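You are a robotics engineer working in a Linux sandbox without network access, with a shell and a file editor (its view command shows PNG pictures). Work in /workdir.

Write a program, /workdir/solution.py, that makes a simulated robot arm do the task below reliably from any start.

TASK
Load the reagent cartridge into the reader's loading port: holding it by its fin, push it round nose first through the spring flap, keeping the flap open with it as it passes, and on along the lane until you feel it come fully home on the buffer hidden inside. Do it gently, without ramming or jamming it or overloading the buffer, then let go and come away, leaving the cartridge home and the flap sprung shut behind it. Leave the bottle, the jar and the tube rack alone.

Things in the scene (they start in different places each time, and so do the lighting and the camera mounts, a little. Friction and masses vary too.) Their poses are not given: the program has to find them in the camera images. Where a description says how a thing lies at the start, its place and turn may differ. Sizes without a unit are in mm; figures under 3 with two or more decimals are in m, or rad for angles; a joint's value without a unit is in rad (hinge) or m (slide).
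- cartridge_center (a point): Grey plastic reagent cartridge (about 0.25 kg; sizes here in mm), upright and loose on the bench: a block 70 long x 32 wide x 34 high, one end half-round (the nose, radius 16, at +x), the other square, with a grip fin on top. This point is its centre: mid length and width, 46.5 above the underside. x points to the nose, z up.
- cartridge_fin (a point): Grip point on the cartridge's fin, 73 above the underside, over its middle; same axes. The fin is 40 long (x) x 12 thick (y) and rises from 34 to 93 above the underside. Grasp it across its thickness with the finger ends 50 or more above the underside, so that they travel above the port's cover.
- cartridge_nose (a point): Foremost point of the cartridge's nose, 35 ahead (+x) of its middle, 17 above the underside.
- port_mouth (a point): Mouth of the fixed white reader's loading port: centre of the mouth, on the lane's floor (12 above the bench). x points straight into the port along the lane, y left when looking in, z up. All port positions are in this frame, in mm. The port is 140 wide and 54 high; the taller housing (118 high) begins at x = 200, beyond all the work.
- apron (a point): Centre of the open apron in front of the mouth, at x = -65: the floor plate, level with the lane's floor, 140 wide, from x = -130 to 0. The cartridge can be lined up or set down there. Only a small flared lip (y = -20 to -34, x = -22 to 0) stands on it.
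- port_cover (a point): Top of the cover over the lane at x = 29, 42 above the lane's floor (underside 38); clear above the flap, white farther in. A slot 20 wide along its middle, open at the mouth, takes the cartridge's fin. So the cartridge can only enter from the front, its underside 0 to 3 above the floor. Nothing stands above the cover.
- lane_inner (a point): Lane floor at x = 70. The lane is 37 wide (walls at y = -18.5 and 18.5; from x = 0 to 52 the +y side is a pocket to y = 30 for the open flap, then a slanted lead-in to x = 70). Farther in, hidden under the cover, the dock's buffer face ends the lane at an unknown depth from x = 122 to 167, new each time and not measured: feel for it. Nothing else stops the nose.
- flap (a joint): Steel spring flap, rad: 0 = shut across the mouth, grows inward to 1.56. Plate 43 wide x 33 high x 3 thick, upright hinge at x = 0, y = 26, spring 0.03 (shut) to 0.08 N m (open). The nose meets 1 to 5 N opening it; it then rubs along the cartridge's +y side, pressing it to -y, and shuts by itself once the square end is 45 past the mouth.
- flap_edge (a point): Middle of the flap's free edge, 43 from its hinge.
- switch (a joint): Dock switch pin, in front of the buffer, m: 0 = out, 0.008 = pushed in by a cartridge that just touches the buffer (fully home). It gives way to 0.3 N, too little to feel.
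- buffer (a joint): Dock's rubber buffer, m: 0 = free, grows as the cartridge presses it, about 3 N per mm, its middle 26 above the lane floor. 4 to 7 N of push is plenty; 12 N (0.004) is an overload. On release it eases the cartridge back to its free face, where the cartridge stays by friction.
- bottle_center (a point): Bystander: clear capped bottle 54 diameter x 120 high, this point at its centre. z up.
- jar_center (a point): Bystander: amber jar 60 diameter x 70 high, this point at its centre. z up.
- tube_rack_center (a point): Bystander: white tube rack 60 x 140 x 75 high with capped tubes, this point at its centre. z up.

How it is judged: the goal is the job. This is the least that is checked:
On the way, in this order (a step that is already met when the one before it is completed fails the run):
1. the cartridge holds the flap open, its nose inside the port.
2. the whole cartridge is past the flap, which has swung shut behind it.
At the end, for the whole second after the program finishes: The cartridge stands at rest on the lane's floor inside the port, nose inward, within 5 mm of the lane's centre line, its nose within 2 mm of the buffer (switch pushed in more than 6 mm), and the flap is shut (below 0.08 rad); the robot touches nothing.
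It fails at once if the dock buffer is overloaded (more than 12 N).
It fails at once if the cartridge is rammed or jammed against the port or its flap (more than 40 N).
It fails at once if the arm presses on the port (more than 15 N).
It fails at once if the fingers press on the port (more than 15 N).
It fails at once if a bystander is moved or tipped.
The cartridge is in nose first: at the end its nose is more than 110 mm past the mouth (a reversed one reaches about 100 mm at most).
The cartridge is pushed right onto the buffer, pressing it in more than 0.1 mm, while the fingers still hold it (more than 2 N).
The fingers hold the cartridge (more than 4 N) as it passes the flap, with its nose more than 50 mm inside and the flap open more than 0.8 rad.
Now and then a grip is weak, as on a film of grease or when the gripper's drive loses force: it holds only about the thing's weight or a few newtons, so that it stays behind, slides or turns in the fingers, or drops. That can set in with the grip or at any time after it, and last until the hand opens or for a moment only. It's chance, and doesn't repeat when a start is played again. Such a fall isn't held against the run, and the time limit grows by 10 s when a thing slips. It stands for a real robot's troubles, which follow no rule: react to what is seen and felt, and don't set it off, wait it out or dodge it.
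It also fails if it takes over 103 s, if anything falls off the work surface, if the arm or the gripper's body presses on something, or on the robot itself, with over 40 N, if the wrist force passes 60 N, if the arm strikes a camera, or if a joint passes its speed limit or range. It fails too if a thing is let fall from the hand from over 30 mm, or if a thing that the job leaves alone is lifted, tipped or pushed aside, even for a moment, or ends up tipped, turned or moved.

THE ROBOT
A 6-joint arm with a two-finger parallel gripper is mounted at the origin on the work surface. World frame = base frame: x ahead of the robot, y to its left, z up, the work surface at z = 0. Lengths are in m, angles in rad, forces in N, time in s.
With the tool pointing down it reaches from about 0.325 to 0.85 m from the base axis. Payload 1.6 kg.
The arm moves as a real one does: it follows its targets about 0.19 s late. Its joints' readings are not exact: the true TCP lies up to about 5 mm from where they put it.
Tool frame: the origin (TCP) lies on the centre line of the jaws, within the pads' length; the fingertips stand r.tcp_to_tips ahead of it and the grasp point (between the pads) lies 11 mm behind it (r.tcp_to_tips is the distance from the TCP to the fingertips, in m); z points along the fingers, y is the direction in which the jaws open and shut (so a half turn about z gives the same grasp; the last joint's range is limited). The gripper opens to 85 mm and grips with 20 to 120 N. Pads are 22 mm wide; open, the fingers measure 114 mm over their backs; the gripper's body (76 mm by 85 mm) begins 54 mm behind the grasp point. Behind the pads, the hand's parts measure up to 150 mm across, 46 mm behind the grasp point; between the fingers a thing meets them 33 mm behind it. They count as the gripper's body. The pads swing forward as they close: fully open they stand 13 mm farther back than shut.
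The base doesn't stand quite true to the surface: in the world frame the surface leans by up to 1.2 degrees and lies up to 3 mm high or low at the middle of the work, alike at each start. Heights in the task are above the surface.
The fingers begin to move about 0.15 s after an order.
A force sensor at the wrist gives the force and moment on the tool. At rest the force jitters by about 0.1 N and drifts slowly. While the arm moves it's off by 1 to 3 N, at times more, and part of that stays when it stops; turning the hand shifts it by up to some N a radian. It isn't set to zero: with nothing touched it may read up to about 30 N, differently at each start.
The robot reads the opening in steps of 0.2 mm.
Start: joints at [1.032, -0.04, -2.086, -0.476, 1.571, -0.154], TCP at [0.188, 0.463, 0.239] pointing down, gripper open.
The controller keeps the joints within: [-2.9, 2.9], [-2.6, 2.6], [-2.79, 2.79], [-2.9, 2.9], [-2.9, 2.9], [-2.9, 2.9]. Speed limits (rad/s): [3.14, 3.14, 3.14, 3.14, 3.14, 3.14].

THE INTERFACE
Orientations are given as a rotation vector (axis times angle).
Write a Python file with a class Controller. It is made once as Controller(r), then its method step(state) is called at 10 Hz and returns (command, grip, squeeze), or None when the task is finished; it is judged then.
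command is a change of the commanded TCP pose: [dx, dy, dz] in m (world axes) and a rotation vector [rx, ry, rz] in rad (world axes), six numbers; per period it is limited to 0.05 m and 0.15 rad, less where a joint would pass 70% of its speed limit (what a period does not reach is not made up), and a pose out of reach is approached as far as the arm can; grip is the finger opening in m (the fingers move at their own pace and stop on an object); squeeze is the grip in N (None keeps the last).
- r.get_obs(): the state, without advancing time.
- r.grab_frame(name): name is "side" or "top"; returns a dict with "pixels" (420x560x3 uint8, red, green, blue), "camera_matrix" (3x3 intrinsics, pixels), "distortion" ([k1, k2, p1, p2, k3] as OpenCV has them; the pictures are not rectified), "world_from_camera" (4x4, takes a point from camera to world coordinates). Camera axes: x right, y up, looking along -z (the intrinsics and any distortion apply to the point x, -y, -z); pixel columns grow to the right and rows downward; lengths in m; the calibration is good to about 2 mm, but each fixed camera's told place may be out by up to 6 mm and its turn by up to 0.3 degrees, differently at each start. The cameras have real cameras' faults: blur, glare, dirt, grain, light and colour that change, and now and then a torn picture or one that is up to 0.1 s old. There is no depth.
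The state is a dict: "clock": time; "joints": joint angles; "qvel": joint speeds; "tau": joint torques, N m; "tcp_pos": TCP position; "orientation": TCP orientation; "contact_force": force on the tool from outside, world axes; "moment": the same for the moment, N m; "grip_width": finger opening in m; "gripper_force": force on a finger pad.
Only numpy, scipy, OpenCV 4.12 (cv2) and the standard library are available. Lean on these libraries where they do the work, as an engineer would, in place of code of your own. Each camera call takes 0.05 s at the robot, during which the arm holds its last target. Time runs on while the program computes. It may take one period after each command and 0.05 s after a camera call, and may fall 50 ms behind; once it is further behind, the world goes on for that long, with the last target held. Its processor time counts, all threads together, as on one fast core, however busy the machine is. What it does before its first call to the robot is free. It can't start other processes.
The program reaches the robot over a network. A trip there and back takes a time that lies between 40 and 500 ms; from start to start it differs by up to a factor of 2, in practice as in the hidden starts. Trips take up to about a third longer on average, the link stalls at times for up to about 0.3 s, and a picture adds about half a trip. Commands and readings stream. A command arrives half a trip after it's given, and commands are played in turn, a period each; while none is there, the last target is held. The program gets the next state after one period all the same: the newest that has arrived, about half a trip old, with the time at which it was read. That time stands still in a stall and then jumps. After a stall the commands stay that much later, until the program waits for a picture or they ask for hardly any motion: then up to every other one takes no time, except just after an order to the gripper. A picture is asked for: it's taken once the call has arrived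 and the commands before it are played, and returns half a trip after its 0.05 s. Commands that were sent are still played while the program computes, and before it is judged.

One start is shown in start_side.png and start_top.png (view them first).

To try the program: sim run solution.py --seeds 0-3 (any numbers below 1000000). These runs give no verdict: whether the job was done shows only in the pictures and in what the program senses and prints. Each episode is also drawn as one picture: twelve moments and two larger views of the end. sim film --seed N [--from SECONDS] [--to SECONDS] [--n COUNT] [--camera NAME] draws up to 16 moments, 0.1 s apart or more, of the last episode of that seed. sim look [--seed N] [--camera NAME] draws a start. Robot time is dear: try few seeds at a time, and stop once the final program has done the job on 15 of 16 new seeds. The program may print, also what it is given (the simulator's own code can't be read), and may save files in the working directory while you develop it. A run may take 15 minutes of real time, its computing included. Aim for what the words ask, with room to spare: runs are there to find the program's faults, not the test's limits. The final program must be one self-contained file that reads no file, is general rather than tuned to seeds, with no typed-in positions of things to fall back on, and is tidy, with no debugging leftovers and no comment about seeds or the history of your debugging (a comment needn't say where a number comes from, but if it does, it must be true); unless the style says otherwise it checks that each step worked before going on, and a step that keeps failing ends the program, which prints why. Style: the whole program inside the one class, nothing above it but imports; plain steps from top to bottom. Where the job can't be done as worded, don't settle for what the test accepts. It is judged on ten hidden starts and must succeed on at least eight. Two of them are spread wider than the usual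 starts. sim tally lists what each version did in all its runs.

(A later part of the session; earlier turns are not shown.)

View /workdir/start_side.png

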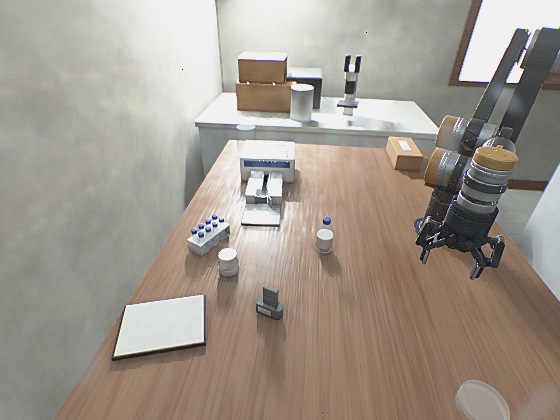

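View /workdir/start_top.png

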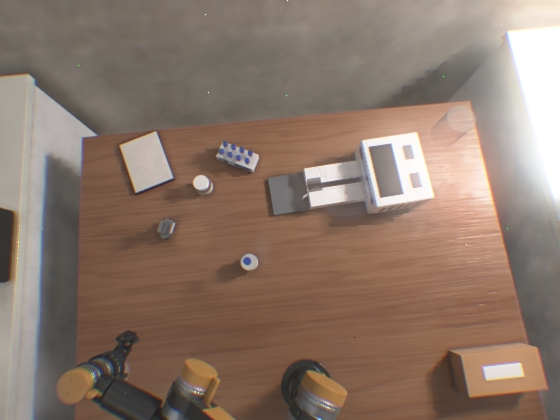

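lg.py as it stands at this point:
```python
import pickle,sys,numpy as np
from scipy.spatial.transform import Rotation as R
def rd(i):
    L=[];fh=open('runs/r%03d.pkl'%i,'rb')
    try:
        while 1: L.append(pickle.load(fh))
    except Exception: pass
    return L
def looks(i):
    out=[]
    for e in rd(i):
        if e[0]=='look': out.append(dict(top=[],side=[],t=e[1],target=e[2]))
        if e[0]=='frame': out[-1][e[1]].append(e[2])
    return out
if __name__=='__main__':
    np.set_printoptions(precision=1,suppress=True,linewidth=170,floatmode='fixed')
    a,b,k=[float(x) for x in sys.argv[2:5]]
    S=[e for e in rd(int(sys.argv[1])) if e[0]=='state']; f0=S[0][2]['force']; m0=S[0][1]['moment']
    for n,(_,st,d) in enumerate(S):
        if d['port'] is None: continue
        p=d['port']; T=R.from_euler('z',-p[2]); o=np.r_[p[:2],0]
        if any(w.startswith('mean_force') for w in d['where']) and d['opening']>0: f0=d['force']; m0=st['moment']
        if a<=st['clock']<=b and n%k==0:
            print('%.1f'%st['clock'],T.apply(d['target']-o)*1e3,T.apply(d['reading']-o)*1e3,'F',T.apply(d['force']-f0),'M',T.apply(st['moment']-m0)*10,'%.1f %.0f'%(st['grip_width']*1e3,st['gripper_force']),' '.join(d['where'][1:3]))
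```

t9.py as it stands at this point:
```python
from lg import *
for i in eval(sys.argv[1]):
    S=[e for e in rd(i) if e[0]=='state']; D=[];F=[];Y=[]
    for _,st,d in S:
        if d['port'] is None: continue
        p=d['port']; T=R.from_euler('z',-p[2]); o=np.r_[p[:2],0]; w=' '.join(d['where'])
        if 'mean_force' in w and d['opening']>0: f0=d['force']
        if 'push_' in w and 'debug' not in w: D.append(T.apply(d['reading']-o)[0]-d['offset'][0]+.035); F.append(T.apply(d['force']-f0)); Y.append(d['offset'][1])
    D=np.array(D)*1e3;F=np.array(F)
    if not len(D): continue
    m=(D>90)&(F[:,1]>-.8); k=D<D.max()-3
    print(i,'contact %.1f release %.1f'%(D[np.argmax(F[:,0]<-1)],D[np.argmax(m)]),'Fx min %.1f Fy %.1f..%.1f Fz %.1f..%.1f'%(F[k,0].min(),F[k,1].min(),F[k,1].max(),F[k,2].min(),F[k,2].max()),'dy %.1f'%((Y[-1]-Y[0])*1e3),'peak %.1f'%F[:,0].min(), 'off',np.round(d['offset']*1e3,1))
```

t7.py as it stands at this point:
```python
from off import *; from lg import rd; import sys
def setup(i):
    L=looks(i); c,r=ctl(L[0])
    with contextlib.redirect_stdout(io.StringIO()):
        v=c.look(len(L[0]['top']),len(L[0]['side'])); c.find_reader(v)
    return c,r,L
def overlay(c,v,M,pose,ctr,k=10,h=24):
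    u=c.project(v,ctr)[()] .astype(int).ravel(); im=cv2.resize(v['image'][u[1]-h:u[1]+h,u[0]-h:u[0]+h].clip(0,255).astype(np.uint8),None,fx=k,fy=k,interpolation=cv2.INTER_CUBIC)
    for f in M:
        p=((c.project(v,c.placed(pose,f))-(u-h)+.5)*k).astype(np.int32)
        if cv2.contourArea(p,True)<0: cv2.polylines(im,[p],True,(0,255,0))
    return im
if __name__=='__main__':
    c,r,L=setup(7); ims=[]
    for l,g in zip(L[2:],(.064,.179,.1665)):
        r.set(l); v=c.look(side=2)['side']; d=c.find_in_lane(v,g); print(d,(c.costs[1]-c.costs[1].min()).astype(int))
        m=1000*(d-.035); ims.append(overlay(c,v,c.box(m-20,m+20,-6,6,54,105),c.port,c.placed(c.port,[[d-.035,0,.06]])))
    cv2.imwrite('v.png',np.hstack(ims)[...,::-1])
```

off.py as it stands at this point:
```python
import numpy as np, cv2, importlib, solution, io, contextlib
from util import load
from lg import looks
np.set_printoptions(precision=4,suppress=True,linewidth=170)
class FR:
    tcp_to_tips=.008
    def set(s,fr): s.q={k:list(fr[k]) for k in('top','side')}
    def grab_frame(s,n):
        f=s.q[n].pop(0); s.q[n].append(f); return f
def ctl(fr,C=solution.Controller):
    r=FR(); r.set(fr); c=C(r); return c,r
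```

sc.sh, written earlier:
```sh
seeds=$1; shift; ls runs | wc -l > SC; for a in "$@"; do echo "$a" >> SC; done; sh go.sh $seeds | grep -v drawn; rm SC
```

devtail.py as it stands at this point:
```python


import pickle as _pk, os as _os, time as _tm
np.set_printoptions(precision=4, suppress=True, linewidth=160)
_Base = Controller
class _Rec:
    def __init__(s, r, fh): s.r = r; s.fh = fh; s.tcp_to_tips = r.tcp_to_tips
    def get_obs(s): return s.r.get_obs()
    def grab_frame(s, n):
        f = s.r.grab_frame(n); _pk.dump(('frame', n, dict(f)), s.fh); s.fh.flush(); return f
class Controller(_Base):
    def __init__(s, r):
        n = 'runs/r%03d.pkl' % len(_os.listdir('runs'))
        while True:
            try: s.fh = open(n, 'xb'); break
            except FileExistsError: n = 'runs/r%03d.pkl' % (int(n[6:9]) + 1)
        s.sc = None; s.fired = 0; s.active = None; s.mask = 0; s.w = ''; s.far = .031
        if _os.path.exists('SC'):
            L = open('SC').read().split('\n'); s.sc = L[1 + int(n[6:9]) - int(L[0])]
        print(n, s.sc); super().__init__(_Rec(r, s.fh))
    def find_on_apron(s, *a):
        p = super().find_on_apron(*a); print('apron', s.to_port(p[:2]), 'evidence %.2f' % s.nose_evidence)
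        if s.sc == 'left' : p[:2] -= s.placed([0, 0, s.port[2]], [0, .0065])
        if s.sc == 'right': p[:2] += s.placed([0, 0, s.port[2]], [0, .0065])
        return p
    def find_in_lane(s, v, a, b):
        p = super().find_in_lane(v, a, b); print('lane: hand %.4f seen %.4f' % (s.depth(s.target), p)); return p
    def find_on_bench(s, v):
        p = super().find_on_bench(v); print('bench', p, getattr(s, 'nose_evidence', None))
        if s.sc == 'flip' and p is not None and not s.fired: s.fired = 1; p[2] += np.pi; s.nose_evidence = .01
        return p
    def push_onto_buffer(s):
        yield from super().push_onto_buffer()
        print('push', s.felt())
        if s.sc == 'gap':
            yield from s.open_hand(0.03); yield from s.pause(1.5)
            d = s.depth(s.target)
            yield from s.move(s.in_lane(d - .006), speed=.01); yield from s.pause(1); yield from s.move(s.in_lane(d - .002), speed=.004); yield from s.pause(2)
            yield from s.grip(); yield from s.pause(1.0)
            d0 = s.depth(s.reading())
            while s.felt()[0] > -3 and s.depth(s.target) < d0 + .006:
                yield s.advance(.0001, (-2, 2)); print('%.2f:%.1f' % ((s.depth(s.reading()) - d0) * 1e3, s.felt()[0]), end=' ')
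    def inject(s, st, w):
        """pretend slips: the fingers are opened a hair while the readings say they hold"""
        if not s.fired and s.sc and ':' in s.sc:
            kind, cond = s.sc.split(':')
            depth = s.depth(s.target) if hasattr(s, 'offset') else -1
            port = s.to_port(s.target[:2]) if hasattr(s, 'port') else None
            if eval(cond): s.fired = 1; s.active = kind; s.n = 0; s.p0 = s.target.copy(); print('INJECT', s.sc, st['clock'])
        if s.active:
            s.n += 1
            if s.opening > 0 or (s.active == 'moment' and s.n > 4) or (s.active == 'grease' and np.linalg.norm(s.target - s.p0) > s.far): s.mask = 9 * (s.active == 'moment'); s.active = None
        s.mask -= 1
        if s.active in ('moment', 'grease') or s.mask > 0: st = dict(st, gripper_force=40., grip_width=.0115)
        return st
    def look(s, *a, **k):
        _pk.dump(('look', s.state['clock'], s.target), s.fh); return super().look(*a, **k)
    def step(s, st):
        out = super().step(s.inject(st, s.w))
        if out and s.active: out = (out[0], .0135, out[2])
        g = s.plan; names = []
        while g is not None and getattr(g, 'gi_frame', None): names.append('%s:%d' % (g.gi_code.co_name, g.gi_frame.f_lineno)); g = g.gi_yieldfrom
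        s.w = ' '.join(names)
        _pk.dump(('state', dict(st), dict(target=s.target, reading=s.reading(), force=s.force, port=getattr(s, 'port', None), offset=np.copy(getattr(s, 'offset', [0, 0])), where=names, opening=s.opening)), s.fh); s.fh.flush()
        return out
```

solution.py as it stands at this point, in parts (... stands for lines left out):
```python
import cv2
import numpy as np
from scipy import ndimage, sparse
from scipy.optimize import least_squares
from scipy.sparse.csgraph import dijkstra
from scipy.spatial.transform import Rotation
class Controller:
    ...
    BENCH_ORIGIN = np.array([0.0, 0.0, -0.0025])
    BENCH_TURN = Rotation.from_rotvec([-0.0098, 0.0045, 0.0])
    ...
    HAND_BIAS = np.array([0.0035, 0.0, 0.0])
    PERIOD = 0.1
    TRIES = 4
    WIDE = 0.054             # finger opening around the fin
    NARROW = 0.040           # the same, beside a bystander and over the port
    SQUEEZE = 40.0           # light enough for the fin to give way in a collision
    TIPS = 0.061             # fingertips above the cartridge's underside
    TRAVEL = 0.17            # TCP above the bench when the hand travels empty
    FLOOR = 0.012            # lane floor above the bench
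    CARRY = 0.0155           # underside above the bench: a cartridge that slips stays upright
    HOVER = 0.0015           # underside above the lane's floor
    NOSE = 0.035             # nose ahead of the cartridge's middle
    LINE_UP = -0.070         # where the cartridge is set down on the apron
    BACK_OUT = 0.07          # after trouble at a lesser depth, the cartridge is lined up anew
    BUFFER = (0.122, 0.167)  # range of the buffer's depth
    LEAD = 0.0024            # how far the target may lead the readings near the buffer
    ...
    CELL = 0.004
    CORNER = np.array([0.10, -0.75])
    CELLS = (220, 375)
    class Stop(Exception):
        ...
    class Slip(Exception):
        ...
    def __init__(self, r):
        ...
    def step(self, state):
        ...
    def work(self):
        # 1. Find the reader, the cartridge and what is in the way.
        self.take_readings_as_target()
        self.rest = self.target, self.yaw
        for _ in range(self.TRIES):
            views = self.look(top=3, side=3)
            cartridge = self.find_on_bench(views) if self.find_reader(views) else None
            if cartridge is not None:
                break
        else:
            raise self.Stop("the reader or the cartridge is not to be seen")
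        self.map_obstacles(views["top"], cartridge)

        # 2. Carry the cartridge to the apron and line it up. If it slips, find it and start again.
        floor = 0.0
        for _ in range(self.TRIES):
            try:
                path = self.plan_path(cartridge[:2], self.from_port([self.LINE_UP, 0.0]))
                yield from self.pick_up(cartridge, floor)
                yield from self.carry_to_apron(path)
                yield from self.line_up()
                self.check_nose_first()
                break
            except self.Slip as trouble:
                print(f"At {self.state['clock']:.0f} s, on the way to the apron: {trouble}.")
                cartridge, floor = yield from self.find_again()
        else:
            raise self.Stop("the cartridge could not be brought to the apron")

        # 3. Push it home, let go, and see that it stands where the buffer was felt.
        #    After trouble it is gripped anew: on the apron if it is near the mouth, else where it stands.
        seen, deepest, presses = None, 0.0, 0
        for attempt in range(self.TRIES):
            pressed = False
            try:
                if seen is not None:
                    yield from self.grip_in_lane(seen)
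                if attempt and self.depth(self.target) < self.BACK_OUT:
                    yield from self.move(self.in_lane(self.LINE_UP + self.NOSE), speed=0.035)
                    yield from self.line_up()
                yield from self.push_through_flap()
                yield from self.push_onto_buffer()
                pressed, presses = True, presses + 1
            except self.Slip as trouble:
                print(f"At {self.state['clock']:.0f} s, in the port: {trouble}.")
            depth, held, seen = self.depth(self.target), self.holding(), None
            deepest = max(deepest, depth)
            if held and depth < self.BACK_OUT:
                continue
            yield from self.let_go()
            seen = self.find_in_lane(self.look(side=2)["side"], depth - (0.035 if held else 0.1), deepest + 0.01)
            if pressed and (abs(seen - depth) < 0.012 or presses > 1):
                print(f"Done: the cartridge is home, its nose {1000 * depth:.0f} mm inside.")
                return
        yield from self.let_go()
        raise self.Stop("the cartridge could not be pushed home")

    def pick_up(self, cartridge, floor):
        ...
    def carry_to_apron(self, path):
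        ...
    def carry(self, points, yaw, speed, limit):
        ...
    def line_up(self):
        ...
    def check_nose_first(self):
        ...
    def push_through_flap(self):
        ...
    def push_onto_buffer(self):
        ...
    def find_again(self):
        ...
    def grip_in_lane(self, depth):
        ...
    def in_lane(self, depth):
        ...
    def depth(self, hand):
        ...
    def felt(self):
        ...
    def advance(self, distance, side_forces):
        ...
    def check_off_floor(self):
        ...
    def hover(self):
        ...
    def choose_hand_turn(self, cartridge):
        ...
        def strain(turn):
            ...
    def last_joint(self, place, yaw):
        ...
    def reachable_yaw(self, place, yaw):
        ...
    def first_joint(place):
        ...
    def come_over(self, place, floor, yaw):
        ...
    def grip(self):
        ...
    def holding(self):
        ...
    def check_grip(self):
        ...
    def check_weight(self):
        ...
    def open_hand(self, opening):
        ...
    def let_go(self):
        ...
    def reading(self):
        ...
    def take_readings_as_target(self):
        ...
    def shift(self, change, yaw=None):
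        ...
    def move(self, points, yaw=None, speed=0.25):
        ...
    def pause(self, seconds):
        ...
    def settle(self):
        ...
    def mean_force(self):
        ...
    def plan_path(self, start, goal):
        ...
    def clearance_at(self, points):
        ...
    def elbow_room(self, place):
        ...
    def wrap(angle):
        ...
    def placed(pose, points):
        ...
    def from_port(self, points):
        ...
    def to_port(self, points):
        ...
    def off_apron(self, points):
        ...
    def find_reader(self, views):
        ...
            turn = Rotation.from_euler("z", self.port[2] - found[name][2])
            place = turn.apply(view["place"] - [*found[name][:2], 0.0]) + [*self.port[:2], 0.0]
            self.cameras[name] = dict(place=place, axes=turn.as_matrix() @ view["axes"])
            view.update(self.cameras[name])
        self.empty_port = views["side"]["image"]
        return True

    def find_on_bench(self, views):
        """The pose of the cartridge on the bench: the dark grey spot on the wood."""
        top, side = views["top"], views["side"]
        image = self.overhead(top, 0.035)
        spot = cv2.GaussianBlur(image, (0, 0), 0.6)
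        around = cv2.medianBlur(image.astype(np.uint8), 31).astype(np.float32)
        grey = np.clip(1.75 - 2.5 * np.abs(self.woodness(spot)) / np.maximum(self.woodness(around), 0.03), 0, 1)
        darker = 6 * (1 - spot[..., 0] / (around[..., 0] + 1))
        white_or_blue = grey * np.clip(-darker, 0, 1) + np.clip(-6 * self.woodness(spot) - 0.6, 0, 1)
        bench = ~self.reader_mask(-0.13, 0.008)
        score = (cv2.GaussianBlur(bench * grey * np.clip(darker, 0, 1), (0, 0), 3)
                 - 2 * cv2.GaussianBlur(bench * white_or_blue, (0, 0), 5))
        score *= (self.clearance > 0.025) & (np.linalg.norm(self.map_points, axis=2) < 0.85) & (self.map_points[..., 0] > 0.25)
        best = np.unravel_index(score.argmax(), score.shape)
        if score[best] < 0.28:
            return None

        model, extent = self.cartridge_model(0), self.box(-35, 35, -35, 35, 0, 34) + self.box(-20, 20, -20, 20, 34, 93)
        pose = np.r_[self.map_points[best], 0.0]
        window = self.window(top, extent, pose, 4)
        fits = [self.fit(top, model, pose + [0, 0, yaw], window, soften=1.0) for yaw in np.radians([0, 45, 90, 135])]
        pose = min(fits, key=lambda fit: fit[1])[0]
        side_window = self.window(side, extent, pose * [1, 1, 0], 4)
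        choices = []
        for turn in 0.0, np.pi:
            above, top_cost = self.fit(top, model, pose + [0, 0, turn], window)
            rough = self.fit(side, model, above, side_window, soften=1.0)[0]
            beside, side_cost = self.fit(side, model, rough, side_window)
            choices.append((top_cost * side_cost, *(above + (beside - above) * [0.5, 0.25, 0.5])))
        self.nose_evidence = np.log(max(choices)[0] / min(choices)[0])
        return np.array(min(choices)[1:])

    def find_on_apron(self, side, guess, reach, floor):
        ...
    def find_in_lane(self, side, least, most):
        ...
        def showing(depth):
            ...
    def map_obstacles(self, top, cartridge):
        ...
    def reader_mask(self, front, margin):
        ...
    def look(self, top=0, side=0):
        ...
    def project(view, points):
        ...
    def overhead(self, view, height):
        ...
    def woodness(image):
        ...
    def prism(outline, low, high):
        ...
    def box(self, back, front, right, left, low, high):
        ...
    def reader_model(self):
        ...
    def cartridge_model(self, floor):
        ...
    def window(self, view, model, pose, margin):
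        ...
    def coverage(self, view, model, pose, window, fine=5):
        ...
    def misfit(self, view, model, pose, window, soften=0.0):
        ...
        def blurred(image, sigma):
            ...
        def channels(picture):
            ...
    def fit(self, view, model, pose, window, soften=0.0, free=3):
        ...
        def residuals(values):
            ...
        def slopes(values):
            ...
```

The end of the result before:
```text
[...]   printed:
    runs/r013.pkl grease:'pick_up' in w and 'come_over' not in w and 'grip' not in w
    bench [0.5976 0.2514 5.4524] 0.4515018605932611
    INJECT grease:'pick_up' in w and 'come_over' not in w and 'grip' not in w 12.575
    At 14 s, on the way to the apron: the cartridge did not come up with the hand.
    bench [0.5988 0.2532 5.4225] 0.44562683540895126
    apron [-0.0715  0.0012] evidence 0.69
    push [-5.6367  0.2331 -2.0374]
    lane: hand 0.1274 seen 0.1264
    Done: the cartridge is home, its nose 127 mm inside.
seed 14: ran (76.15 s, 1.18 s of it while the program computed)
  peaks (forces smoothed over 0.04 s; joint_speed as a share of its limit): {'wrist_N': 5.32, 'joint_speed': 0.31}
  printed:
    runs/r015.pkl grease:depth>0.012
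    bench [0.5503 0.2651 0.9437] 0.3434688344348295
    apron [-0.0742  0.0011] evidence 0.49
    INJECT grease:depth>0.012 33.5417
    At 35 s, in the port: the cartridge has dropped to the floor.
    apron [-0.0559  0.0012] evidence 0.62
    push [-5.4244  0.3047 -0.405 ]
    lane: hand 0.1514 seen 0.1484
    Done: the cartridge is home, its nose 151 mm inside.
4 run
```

```bash
cd /workdir; sed -i "s/s.sc.split(':')/s.sc.split(':',1)/" devtail.py; sh sc.sh 15-18 "moment:'carry' in w and s.off_apron(s.target[:2])<.075" "drive:depth>0.09" flip left;  sh sc.sh 19-22 right "grease:'carry' in w and s.off_apron(s.target[:2])<.09" "grease:'carry' in w and s.off_apron(s.target[:2])==0 and port[0]>-.09 and abs(port[1])<.03" "grease:depth>0.121"
```

```text
seed 15: ran (74.43 s, 1.27 s of it while the program computed)
  peaks (forces smoothed over 0.04 s; joint_speed as a share of its limit): {'wrist_N': 16.37, 'joint_speed': 0.29}
  printed:
    runs/r019.pkl left
    bench [0.4551 0.3812 2.5673] 0.7737910127713113
    apron [-0.0754 -0.0028] evidence 0.93
    At 35 s, in the port: the cartridge is stuck.
    apron [-0.0713  0.0063] evidence 1.24
    push [-5.8776 -0.2228 -1.3649]
    lane: hand 0.1506 seen 0.1436
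    Done: the cartridge is home, its nose 151 mm inside.
seed 16: ran (80.07 s, 1.82 s of it while the program computed)
  peaks (forces smoothed over 0.04 s; joint_speed as a share of its limit): {'wrist_N': 5.48, 'joint_speed': 0.3}
  printed:
    runs/r018.pkl flip
    bench [ 0.3309  0.2613 -0.0264] 0.5902628729055897
    apron [-0.059   0.0009] evidence -0.22
    At 26 s, on the way to the apron: the cartridge is the wrong way round.
    bench None 0.2244004075026525
    apron [-0.0623  0.0018] evidence 0.50
    apron [-0.0557  0.001 ] evidence 0.59
    push [-5.3279 -0.108  -1.1707]
    lane: hand 0.1523 seen 0.1473
    Done: the cartridge is home, its nose 152 mm inside.
seed 17: ran (75.37 s, 1.07 s of it while the program computed)
  peaks (forces smoothed over 0.04 s; joint_speed as a share of its limit): {'wrist_N': 6.07, 'joint_speed': 0.27}
  printed:
    runs/r017.pkl drive:depth>0.09
    bench [ 0.4202  0.2997 -0.8188] 0.34812640317499166
    apron [-0.0699 -0.0037] evidence 0.37
    At 29 s, in the port: the cartridge has dropped to the floor.
    apron [-0.0711  0.0002] evidence 0.40
    INJECT drive:depth>0.09 47.825
    At 49 s, in the port: the grip has lost its force.
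    lane: hand 0.1038 seen 0.1068
    push [-5.9688 -0.263  -1.2923]
    lane: hand 0.1367 seen 0.1317
    Done: the cartridge is home, its nose 137 mm inside.
seed 18: ran (92.67 s, 1.39 s of it while the program computed)
  peaks (forces smoothed over 0.04 s; joint_speed as a share of its limit): {'wrist_N': 6.76, 'joint_speed': 0.47}
  printed:
    runs/r016.pkl moment:'carry' in w and s.off_apron(s.target[:2])<.075
    bench [0.5417 0.3244 1.0717] 0.3025716712835668
    At 12 s, on the way to the apron: the grip has lost its force.
    bench [0.541  0.3252 1.0964] 0.33747194338988806
    INJECT moment:'carry' in w and s.off_apron(s.target[:2])<.075 28.0417
    At 31 s, on the way to the apron: the cartridge has run into something.
    bench [0.5207 0.2379 4.4846] 0.45718641025243256
    apron [-0.0693 -0.0001] evidence 0.71
    push [-6.1153 -0.7941  0.0679]
    lane: hand 0.1679 seen 0.1609
    Done: the cartridge is home, its nose 168 mm inside.
4 run
seed 19: ran (53.37 s, 0.99 s of it while the program computed)
  peaks (forces smoothed over 0.04 s; joint_speed as a share of its limit): {'wrist_N': 5.67, 'joint_speed': 0.34}
  printed:
    runs/r022.pkl grease:'carry' in w and s.off_apron(s.target[:2])==0 and port[0]>-.09 and abs(port[1])<.03
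    bench [0.5324 0.2529 2.3919] 0.694725158271377
    INJECT grease:'carry' in w and s.off_apron(s.target[:2])==0 and port[0]>-.09 and abs(port[1])<.03 19.5583
    apron [-0.082   0.0032] evidence 1.11
    push [-5.8322 -0.2737 -1.1231]
    lane: hand 0.1388 seen 0.1338
    Done: the cartridge is home, its nose 139 mm inside.
seed 20: ran (18.27 s, 0.74 s of it while the program computed)
  peaks (forces smoothed over 0.04 s; joint_speed as a share of its limit): {'wrist_N': 1.11, 'joint_speed': 0.34}
  printed:
    runs/r021.pkl grease:'carry' in w and s.off_apron(s.target[:2])<.09
    bench [0.2515 0.7635 1.5876] 0.2212984499635498
    At 11 s, on the way to the apron: the fin is not between the fingers.
    bench None 0.2212984499635498
    Stopped: the cartridge is lost from sight.
seed 21: ran (68.02 s, 0.93 s of it while the program computed)
  peaks (forces smoothed over 0.04 s; joint_speed as a share of its limit): {'wrist_N': 5.96, 'joint_speed': 0.35}
  printed:
    runs/r023.pkl grease:depth>0.121
    bench [0.563  0.3399 5.1653] 0.3184533579179554
    apron [-0.0718 -0.0015] evidence 0.40
    INJECT grease:depth>0.121 42.775
    At 44 s, in the port: the cartridge has dropped to the floor.
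    lane: hand 0.1245 seen 0.1215
    push [-5.8158 -0.2472 -0.9199]
    lane: hand 0.1525 seen 0.1495
    Done: the cartridge is home, its nose 153 mm inside.
seed 22: ran (67.51 s, 1.19 s of it while the program computed)
  peaks (forces smoothed over 0.04 s; joint_speed as a share of its limit): {'wrist_N': 10.98, 'joint_speed': 0.26}
  printed:
    runs/r020.pkl right
    bench [0.5321 0.3534 3.6409] 0.7072291109124539
    At 16 s, on the way to the apron: the cartridge has run into something.
    bench [0.5641 0.065  4.8377] 0.13637821635617361
    apron [-0.07   -0.0025] evidence 0.15
    push [-5.956   0.2122 -1.0464]
    lane: hand 0.1452 seen 0.1342
    Done: the cartridge is home, its nose 145 mm inside.
4 run
```

```bash
cd /workdir; python3 lg.py 17 24 30 2 | cut -c1-130; echo; python3 lg.py 20 11 18 2 | cut -c1-130; python3 t9.py "range(12,24)"; cat > t10.py <<'E'
from t7 import *
L=looks(21); a=np.median([f['pixels'] for f in L[0]['top']],0); b=np.median([f['pixels'] for f in L[0]['side']],0)
ims=[]
for i,k in ((17,1),(20,2),(19,1),(16,3)):
    c,r,L=setup(i); r.set(L[k]); v=c.look(side=3)['side']; c.nose_evidence=0
    p=c.find_on_apron(v,np.r_[L[k]['target'][:2],c.port[2]],.024,.0135)
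    ims.append(overlay(c,v,c.cartridge_model(13.5),p,np.array([[*p[:2],.04]]),k=7,h=20))
cv2.imwrite('v.png',np.vstack([np.hstack([a,b]),np.hstack(ims)]).astype(np.uint8)[...,::-1])
E
python3 t10.py
```

View /workdir/v.png

```text
24.0 [-70.0  -0.0  81.4] [-69.9   0.1  81.0] F [-0.0 -0.1  1.2] M [-0.6  0.0  0.0] 11.3 44 line_up:181 hover:286
24.2 [-70.0  -0.0  82.5] [-70.0   0.1  81.0] F [ 0.2 -0.1  1.1] M [-0.7  0.0  0.1] 11.3 44 line_up:181 hover:286
27.0 [-70.0  -0.0  82.5] [-69.9  -0.0  82.4] F [ 0.0 -0.4 -1.9] M [-1.5 -0.1  0.1] 11.7 19 line_up:185 check_weight:337
27.2 [-70.0   0.6  82.5] [-69.9  -0.0  82.4] F [ 0.1 -0.4 -1.7] M [-1.4 -0.0 -0.0] 11.7 19 push_through_flap:195 move:383
27.4 [-70.0   3.1  82.5] [-70.0  -0.0  82.4] F [ 0.0 -0.5 -1.6] M [-1.5 -0.0 -0.0] 11.7 19 push_through_flap:195 move:383
27.6 [-68.7   3.7  82.5] [-69.9  -0.0  82.4] F [ 0.2 -0.5 -1.8] M [-1.5 -0.0  0.0] 11.7 19 push_through_flap:210
27.8 [-66.1   3.7  82.5] [-69.9  -0.0  82.4] F [-0.0 -0.5 -1.8] M [-1.4 -0.1 -0.0] 11.7 19 push_through_flap:210
28.0 [-63.5   3.7  82.5] [-69.9   0.7  82.9] F [ 0.3 -0.3 -1.9] M [-1.3 -0.1 -0.0] 11.7 19 push_through_flap:210
28.2 [-60.9   3.7  82.5] [-69.8   3.3  83.6] F [-0.0 -1.2  1.1] M [-4.0  0.2 -0.1] 11.7 19 push_through_flap:210
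28.4 [-58.3   3.7  82.5] [-69.7   3.8  83.0] F [-0.2 -1.2  1.4] M [-3.6  0.2 -0.1] 11.7 20 push_through_flap:210
28.6 [-62.2   3.7  82.5] [-69.0   3.9  82.8] F [-1.5 -0.5  0.5] M [-1.2  2.3 -0.1] 11.7 20 move:383
28.8 [-68.8   3.7  82.5] [-64.3   4.3  82.8] F [-0.7 -0.1  0.9] M [-0.7  2.0 -0.1] 11.7 20 move:383
29.0 [-70.1   3.7  82.5] [-61.7   4.2  82.5] F [-1.2  0.6  1.6] M [ 0.5  2.0 -0.1] 11.7 20 line_up:176 pause:387
29.2 [-70.1   3.7  82.5] [-59.2   3.6  81.9] F [-1.1  0.8  1.2] M [ 1.1  1.7 -0.1] 11.7 21 line_up:176 pause:387
29.4 [-70.1   3.7  82.5] [-59.2   3.5  81.9] F [0.5 0.6 0.7] M [ 1.5 -0.4  0.0] 11.7 21 line_up:177 open_hand:346
29.6 [-70.1   3.7  82.5] [-65.2   2.9  81.9] F [ 0.8  0.0 -1.5] M [-0.3 -1.1  0.0] 11.7 20 line_up:177 open_hand:346
29.8 [-70.1   3.7  82.5] [-69.3   3.2  82.4] F [ 0.7 -0.5 -1.9] M [-0.9 -0.5  0.1] 11.7 20 line_up:177 open_hand:346

11.1 [-460.1   19.6   84.5] [-459.9   19.5   84.1] F [ 0.2 -0.1 -2.3] M [-0.1 -0.0 -0.1] 11.3 28 pick_up:141 pause:387
11.3 [-460.1   19.6   84.5] [-460.0   19.6   84.3] F [ 0.5 -0.4 -2.5] M [-0.1 -0.0 -0.1] 11.3 28 pick_up:142 check_weight:337
11.4 [-460.1   19.6   84.5] [-460.0   19.6   84.3] F [ 0.2 -0.2 -2.5] M [-0.1  0.0 -0.1] 11.3 29 carry_to_apron:152 carry:167
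11.7 [-457.7   21.6   84.5] [-460.0   19.6   84.3] F [ 0.2 -0.4 -2.6] M [-0.1  0.0 -0.1] 11.3 29 carry_to_apron:153 carry:167
11.9 [-445.4   31.5   84.5] [-460.0   19.6   84.3] F [ 0.4 -0.0 -2.5] M [-0.1  0.0 -0.0] 11.3 29 carry_to_apron:153 carry:167
12.1 [-422.2   38.9   84.5] [-460.0   19.5   84.3] F [ 0.3 -0.3 -2.4] M [-0.1 -0.0 -0.1] 11.3 29 carry_to_apron:153 carry:167
12.3 [-397.2   35.8   84.5] [-459.3   21.2   85.4] F [-0.9 -0.8 -2.8] M [-1.0  1.5 -0.0] 11.2 28 carry_to_apron:153 carry:167
12.5 [-372.2   32.7   84.5] [-447.2   30.6   86.5] F [-0.1 -0.8 -2.4] M [0.3 0.3 0.1] 10.8 45 carry_to_apron:153 carry:167
12.7 [-347.2   29.6   84.5] [-425.6   38.0   85.6] F [-1.5  0.1 -1.4] M [-0.2  3.2  0.2] 10.8 45 carry_to_apron:153 carry:167
12.9 [-322.3   26.5   84.5] [-400.1   37.5   85.5] F [ 0.5 -1.1 -0.4] M [ 0.2 -0.2  0.5] 10.8 45 carry_to_apron:153 carry:167
13.1 [-297.3   23.4   84.5] [-374.4   34.4   85.5] F [-0.1 -0.2 -1.1] M [1.1 0.8 0.6] 10.8 45 carry_to_apron:153 carry:167
13.3 [-272.3   20.3   84.5] [-349.7   31.3   85.5] F [-0.0 -0.7 -0.9] M [1.4 0.7 0.7] 10.8 45 carry_to_apron:153 carry:167
13.5 [-247.4   18.6   84.5] [-325.9   28.3   85.5] F [ 0.3 -0.3 -1.0] M [1.6 0.8 0.8] 10.8 45 carry_to_apron:153 carry:167
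13.7 [-222.6   22.2   84.5] [-300.8   25.2   85.5] F [ 0.1  0.6 -1.0] M [1.8 1.0 1.0] 10.8 45 carry_to_apron:153 carry:167
13.9 [-197.7   19.1   84.5] [-275.8   22.2   85.5] F [-0.7 -0.1 -1.0] M [2.2 1.3 1.1] 10.8 45 carry_to_apron:153 carry:167
14.1 [-182.0   17.2   84.5] [-251.4   21.1   85.5] F [ 0.3 -0.3 -1.1] M [2.2 1.6 1.2] 10.8 45 carry_to_apron:153 carry:167
14.3 [-178.5   16.8   84.5] [-226.6   22.7   85.5] F [-0.0 -0.1 -1.4] M [3.0 1.9 1.3] 10.8 45 carry_to_apron:155 carry:167
14.4 [-176.5   16.5   84.5] [-204.9   21.3   85.5] F [-0.1  0.6 -0.8] M [3.1 2.2 1.3] 10.8 45 carry_to_apron:155 carry:167
14.7 [-173.2   16.1   84.5] [-184.2   19.1   85.5] F [ 0.2  0.0 -1.2] M [3.2 2.2 1.3] 10.8 45 carry_to_apron:155 carry:167
14.9 [-169.9   15.7   84.5] [-179.4   18.0   85.5] F [-0.2  0.4  1.7] M [4.5 3.9 1.3] 10.8 45 carry_to_apron:155 carry:167
15.1 [-176.7   16.5   84.5] [-177.6   17.4   85.5] F [-2.0  0.4  5.1] M [3.8 6.4 1.3] 10.8 46 carry_to_apron:158 move:383
15.3 [-178.9   16.8   84.5] [-174.4   17.0   85.5] F [-2.3  0.2  5.9] M [3.3 7.1 1.3] 10.8 46 carry_to_apron:159 pause:387
15.5 [-178.9   16.8   84.5] [-172.0   16.7   85.5] F [-1.7  0.4  5.8] M [3.2 6.5 1.3] 10.8 46 carry_to_apron:159 pause:387
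15.7 [-178.9   16.8   84.5] [-172.5   16.7   85.6] F [3.0 0.5 7.9] M [ 4.3 -1.6  1.6] 10.8 46 find_again:236 let_go:352
15.9 [-178.9   16.8   84.5] [-174.3   16.7   85.7] F [ 2.8 -0.2  6.6] M [ 3.0 -3.1  1.7] 10.8 46 find_again:236 let_go:352
16.1 [-178.9   16.8   84.5] [-174.6   16.7   85.7] F [3.1 0.1 6.1] M [ 2.8 -3.2  1.6] 10.8 46 find_again:236 let_go:352
16.3 [-178.9   16.8   84.5] [-176.0   16.4   85.2] F [ 0.9 -0.1 -0.0] M [3.4 0.9 1.5] 26.6 0 find_again:236 let_go:352
16.5 [-178.9   16.8  100.5] [-177.9   16.2   84.4] F [ 0.6 -0.1  0.1] M [3.4 0.8 1.5] 40.1 0 find_again:236 let_go:353
16.7 [-178.9   16.8  137.9] [-178.6   16.5   84.3] F [ 0.5  0.1 -0.2] M [3.4 0.9 1.6] 40.1 0 find_again:236 let_go:353
16.9 [-178.9   16.8  164.7] [-178.9   16.1   84.2] F [ 0.5  0.1 -0.6] M [3.5 0.9 1.5] 40.1 0 find_again:236 let_go:353
17.1 [-184.3   12.8  170.9] [-178.9   16.4   97.5] F [ 0.7  0.0 -0.2] M [3.6 0.8 1.6] 40.1 0 find_again:237 move:383
17.3 [-211.1   -7.4  175.7] [-178.8   17.2  132.4] F [ 0.8 -0.2  0.2] M [3.4 0.8 1.5] 40.1 0 find_again:237 move:383
17.5 [-254.1  -39.8  183.3] [-178.9   17.3  158.7] F [ 0.6 -0.1 -0.3] M [3.5 0.8 1.5] 40.1 0 find_again:237 move:383
17.7 [-297.1  -72.1  190.8] [-184.7   13.5  170.5] F [1.3 1.1 0.3] M [3.8 0.6 1.4] 40.1 0 find_again:237 move:383
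17.9 [-340.0 -104.5  198.4] [-210.7   -6.2  175.9] F [1.6 0.3 0.6] M [3.5 0.5 1.5] 40.1 0 find_again:237 move:383
12 contact -1.3 release 112.1 Fx min -5.4 Fy -2.6..0.4 Fz -3.4..3.2 dy 0.0 peak -5.4 off [ 0.5 -1.4]
13 contact -1.3 release 111.9 Fx min -2.6 Fy -2.3..0.9 Fz -3.8..-3.0 dy 0.0 peak -5.7 off [ 1.5 -1.2]
15 contact -1.3 release 110.2 Fx min -3.6 Fy -2.1..0.4 Fz -2.7..0.4 dy -1.2 peak -5.5 off [-10.   -2.3]
16 contact 2.5 release 112.4 Fx min -2.8 Fy -3.2..0.2 Fz -2.4..-1.6 dy 0.0 peak -6.2 off [-0.7  0.1]
17 contact -2.2 release 114.2 Fx min -3.0 Fy -2.7..0.3 Fz -3.6..1.5 dy -0.2 peak -6.0 off [1.  3.5]
18 contact -1.1 release 111.9 Fx min -2.9 Fy -2.8..0.5 Fz -3.2..-2.3 dy 0.0 peak -5.5 off [-14.3  -1. ]
19 contact 0.7 release 117.9 Fx min -13.6 Fy -5.1..0.3 Fz -3.5..-2.6 dy -4.7 peak -13.6 off [6.7 4.6]
20 contact -0.9 release 91.1 Fx min -7.4 Fy -1.7..8.1 Fz -3.2..-1.8 dy 4.5 peak -7.4 off [-0.   0.5]
22 contact 0.4 release 112.6 Fx min -3.2 Fy -2.9..0.3 Fz -3.5..-2.1 dy 0.0 peak -5.7 off [12.  -3.2]
23 contact -0.9 release 111.4 Fx min -2.9 Fy -2.9..0.4 Fz -3.0..0.0 dy 0.0 peak -6.0 off [1.8 1.5]
```

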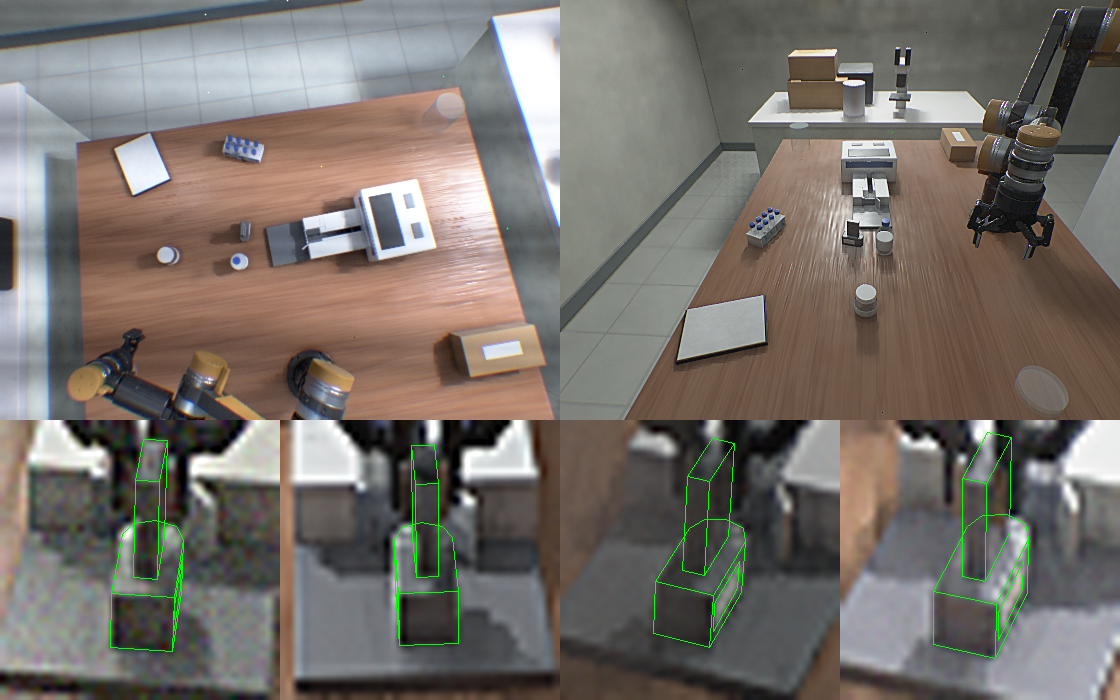

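```bash
cd /workdir; python3 - <<'E'
exec(open('ed.py').read())
between("    def find_on_bench(","        model, extent = self.cartridge_model(0)",'''    def grey_spots(self, top):
        """How much each map cell looks like the middle of a dark grey thing with wood around it."""
        image = self.overhead(top, 0.035)
        spot = cv2.GaussianBlur(image, (0, 0), 0.6)
        around = cv2.medianBlur(image.astype(np.uint8), 31).astype(np.float32)
        wood = np.maximum(ndimage.grey_closing(self.woodness(around), 25), 0.03)
        grey = np.clip(1.75 - 2.5 * np.abs(self.woodness(spot)) / wood, 0, 1)
        darker = 6 * (1 - spot[..., 0] / (around[..., 0] + 1))
        white_or_blue = grey * np.clip(-darker, 0, 1) + np.clip(-6 * self.woodness(spot) - 0.6, 0, 1)
        bench = ~self.reader_mask(-0.13, 0.008)
        score = (cv2.GaussianBlur(bench * grey * np.clip(darker, 0, 1), (0, 0), 3)
                 - 2 * cv2.GaussianBlur(bench * white_or_blue, (0, 0), 5))
        ring = np.abs(np.hypot(*np.mgrid[-19:20, -19:20]) - 16) < 3
        score -= 1.5 * cv2.filter2D(bench * grey, -1, ring / ring.sum())
        x, y = self.map_points.transpose(2, 0, 1)
        return score * ((self.clearance > 0.025) & (np.hypot(x, y) < 0.85) & (x > 0.22) & (np.abs(y) < 0.65))

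    def find_on_bench(self, views):
        """The pose of the cartridge if it stands on the bench, else None."""
        top, side = views["top"], views["side"]
        score = self.grey_spots(top)
        best = np.unravel_index(score.argmax(), score.shape)
        if score[best] < 0.2:
            return None

''')
rep("abs(seen - depth) < 0.012","seen > depth - 0.015")
save()
E
cat > t11.py <<'E'
from off import *; import sys,os
from scipy import ndimage
from multiprocessing import Pool
def one(k):
    cv2.setNumThreads(1)
    if k[0]=='f': L=[load(k[1])]
    else: L=[l for l in looks(k[1]) if l['top']]
    if not L: return ''
    c,r=ctl(L[0]); v=c.look(len(L[0]['top']),len(L[0]['side'])); ok=c.find_reader(v); out=''
    for n,l in enumerate(L):
        if n: r.set(l); v=c.look(len(l['top']),len(l['side']))
        s=c.grey_spots(v['top']); pk=(s==ndimage.maximum_filter(s,25))&(s>-.2)&(s!=0); o=np.argsort(-s[pk])[:3]
        p=c.find_on_bench(v)
        if n==0: c.map_obstacles(v['top'],p)
        out+='%s %d %s %s ev %.2f | '%(k,n,ok,p,c.nose_evidence)+' '.join('%.2f(%.2f,%.2f)'%(a,*b) for a,b in zip(s[pk][o],c.map_points[pk][o]))+'\n'
    return out
K=[('f',i) for i in range(14)]+[('r',i) for i in range(12,len(os.listdir('runs')))]
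print(''.join(Pool(4).map(one,K)))
E
export OMP_NUM_THREADS=1 OPENBLAS_NUM_THREADS=1; python3 t11.py
```

```text
('f', 0) 0 True [ 0.6208  0.2841 -0.7697] ev 0.86 | 0.85(0.63,0.28) 0.55(0.22,0.58) 0.00(0.62,-0.17)
('f', 1) 0 True [0.2084 0.594  2.7155] ev 0.00 | 0.64(0.22,0.58) 0.44(0.51,0.26) 0.03(0.31,-0.43)
('f', 2) 0 True [0.5658 0.2237 4.2038] ev 0.40 | 0.47(0.56,0.22) 0.36(0.22,0.56) 0.05(0.61,-0.22)
('f', 3) 0 True [0.4297 0.0814 5.5352] ev 0.37 | 0.54(0.42,0.09) 0.52(0.22,0.56) 0.01(0.68,-0.25)
('f', 4) 0 True [ 0.53    0.2154 -0.6936] ev 0.46 | 0.85(0.54,0.21) 0.59(0.22,0.59) 0.08(0.26,-0.25)
('f', 5) 0 True [0.5436 0.2327 3.9701] ev 0.34 | 0.77(0.54,0.23) 0.56(0.23,0.57) 0.01(0.50,-0.32)
('f', 6) 0 True [0.4126 0.1645 1.296 ] ev 0.21 | 0.79(0.41,0.16) 0.42(0.22,0.57) 0.01(0.35,-0.43)
('f', 7) 0 True [0.4617 0.1368 1.2879] ev 0.22 | 0.73(0.46,0.14) 0.56(0.22,0.58) 0.02(0.41,-0.45)
('f', 8) 0 True [0.4869 0.2821 1.689 ] ev 0.35 | 0.73(0.48,0.28) 0.49(0.22,0.56) 0.00(0.72,-0.04)
('f', 9) 0 True [0.4872 0.1853 4.8399] ev 0.20 | 0.67(0.48,0.19) 0.62(0.22,0.59) 0.01(0.65,-0.01)
('f', 10) 0 True [ 0.4466  0.4403 -0.9952] ev 0.59 | 0.90(0.45,0.44) 0.52(0.22,0.57) 0.05(0.30,-0.47)
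('f', 11) 0 True [0.5981 0.1357 2.0309] ev 0.64 | 0.87(0.60,0.14) 0.64(0.22,0.57) 0.05(0.46,-0.10)
('f', 12) 0 True [0.5069 0.283  2.9628] ev 0.37 | 0.62(0.50,0.28) 0.51(0.22,0.58) 0.01(0.68,-0.17)
('f', 13) 0 True [0.5977 0.2512 5.4368] ev 0.44 | 0.76(0.60,0.24) 0.53(0.22,0.57) 0.16(0.47,-0.29)
('r', 12) 0 True [0.5069 0.2829 2.9663] ev 0.35 | 0.62(0.50,0.28) 0.49(0.22,0.58) 0.01(0.67,-0.23)
('r', 13) 0 True [0.5976 0.2514 5.4524] ev 0.45 | 0.75(0.60,0.25) 0.52(0.22,0.58) 0.14(0.47,-0.29)
('r', 13) 1 True [0.5988 0.2532 5.4225] ev 0.45 | 0.75(0.60,0.25) 0.08(0.46,-0.28) 0.01(0.66,-0.29)
('r', 15) 0 True [0.5504 0.2651 0.9428] ev 0.34 | 0.65(0.54,0.26) 0.53(0.22,0.58) 0.00(0.72,-0.03)
('r', 16) 0 True [0.5417 0.3244 1.0717] ev 0.30 | 0.66(0.54,0.32) 0.53(0.22,0.58) 0.02(0.57,-0.23)
('r', 16) 1 True [0.541  0.3252 1.0964] ev 0.34 | 0.68(0.54,0.32) 0.00(0.58,-0.23) 0.00(0.44,-0.59)
('r', 16) 2 True [0.5207 0.2379 4.4874] ev 0.45 | 0.69(0.52,0.25) 0.00(0.58,-0.24) 0.00(0.44,-0.59)
('r', 17) 0 True [ 0.4202  0.2997 -0.8188] ev 0.35 | 0.82(0.42,0.30) 0.37(0.22,0.57) 0.29(0.33,-0.35)
('r', 18) 0 True [ 0.3309  0.2613 -0.0264] ev 0.59 | 0.78(0.34,0.26) 0.53(0.22,0.57) 0.02(0.68,-0.29)
('r', 18) 1 True None ev 0.59 | 0.01(0.70,-0.29) 0.01(0.70,-0.19) 0.00(0.42,0.36)
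('r', 19) 0 True [0.4551 0.3812 2.5673] ev 0.77 | 0.82(0.46,0.39) 0.50(0.22,0.59) 0.01(0.54,-0.15)
('r', 20) 0 True [0.5321 0.3534 3.6409] ev 0.71 | 0.64(0.52,0.35) 0.51(0.22,0.58) 0.08(0.47,-0.49)
('r', 20) 1 True [0.5643 0.0651 4.8489] ev 0.12 | 0.75(0.56,0.07) 0.07(0.46,-0.49) 0.03(0.39,-0.27)
('r', 21) 0 True [0.5092 0.1486 2.9281] ev 0.46 | 0.62(0.51,0.15) 0.50(0.22,0.55) 0.05(0.53,-0.15)
('r', 21) 1 True [0.5092 0.1488 2.9208] ev 0.47 | 0.61(0.52,0.15) 0.02(0.55,-0.15) 0.01(0.62,-0.43)
('r', 22) 0 True [0.5324 0.2529 2.3895] ev 0.68 | 0.81(0.54,0.25) 0.51(0.22,0.57) 0.01(0.65,-0.16)
('r', 23) 0 True [0.563  0.3399 5.1653] ev 0.32 | 0.91(0.56,0.34) 0.49(0.22,0.58) 0.26(0.30,-0.41)
```

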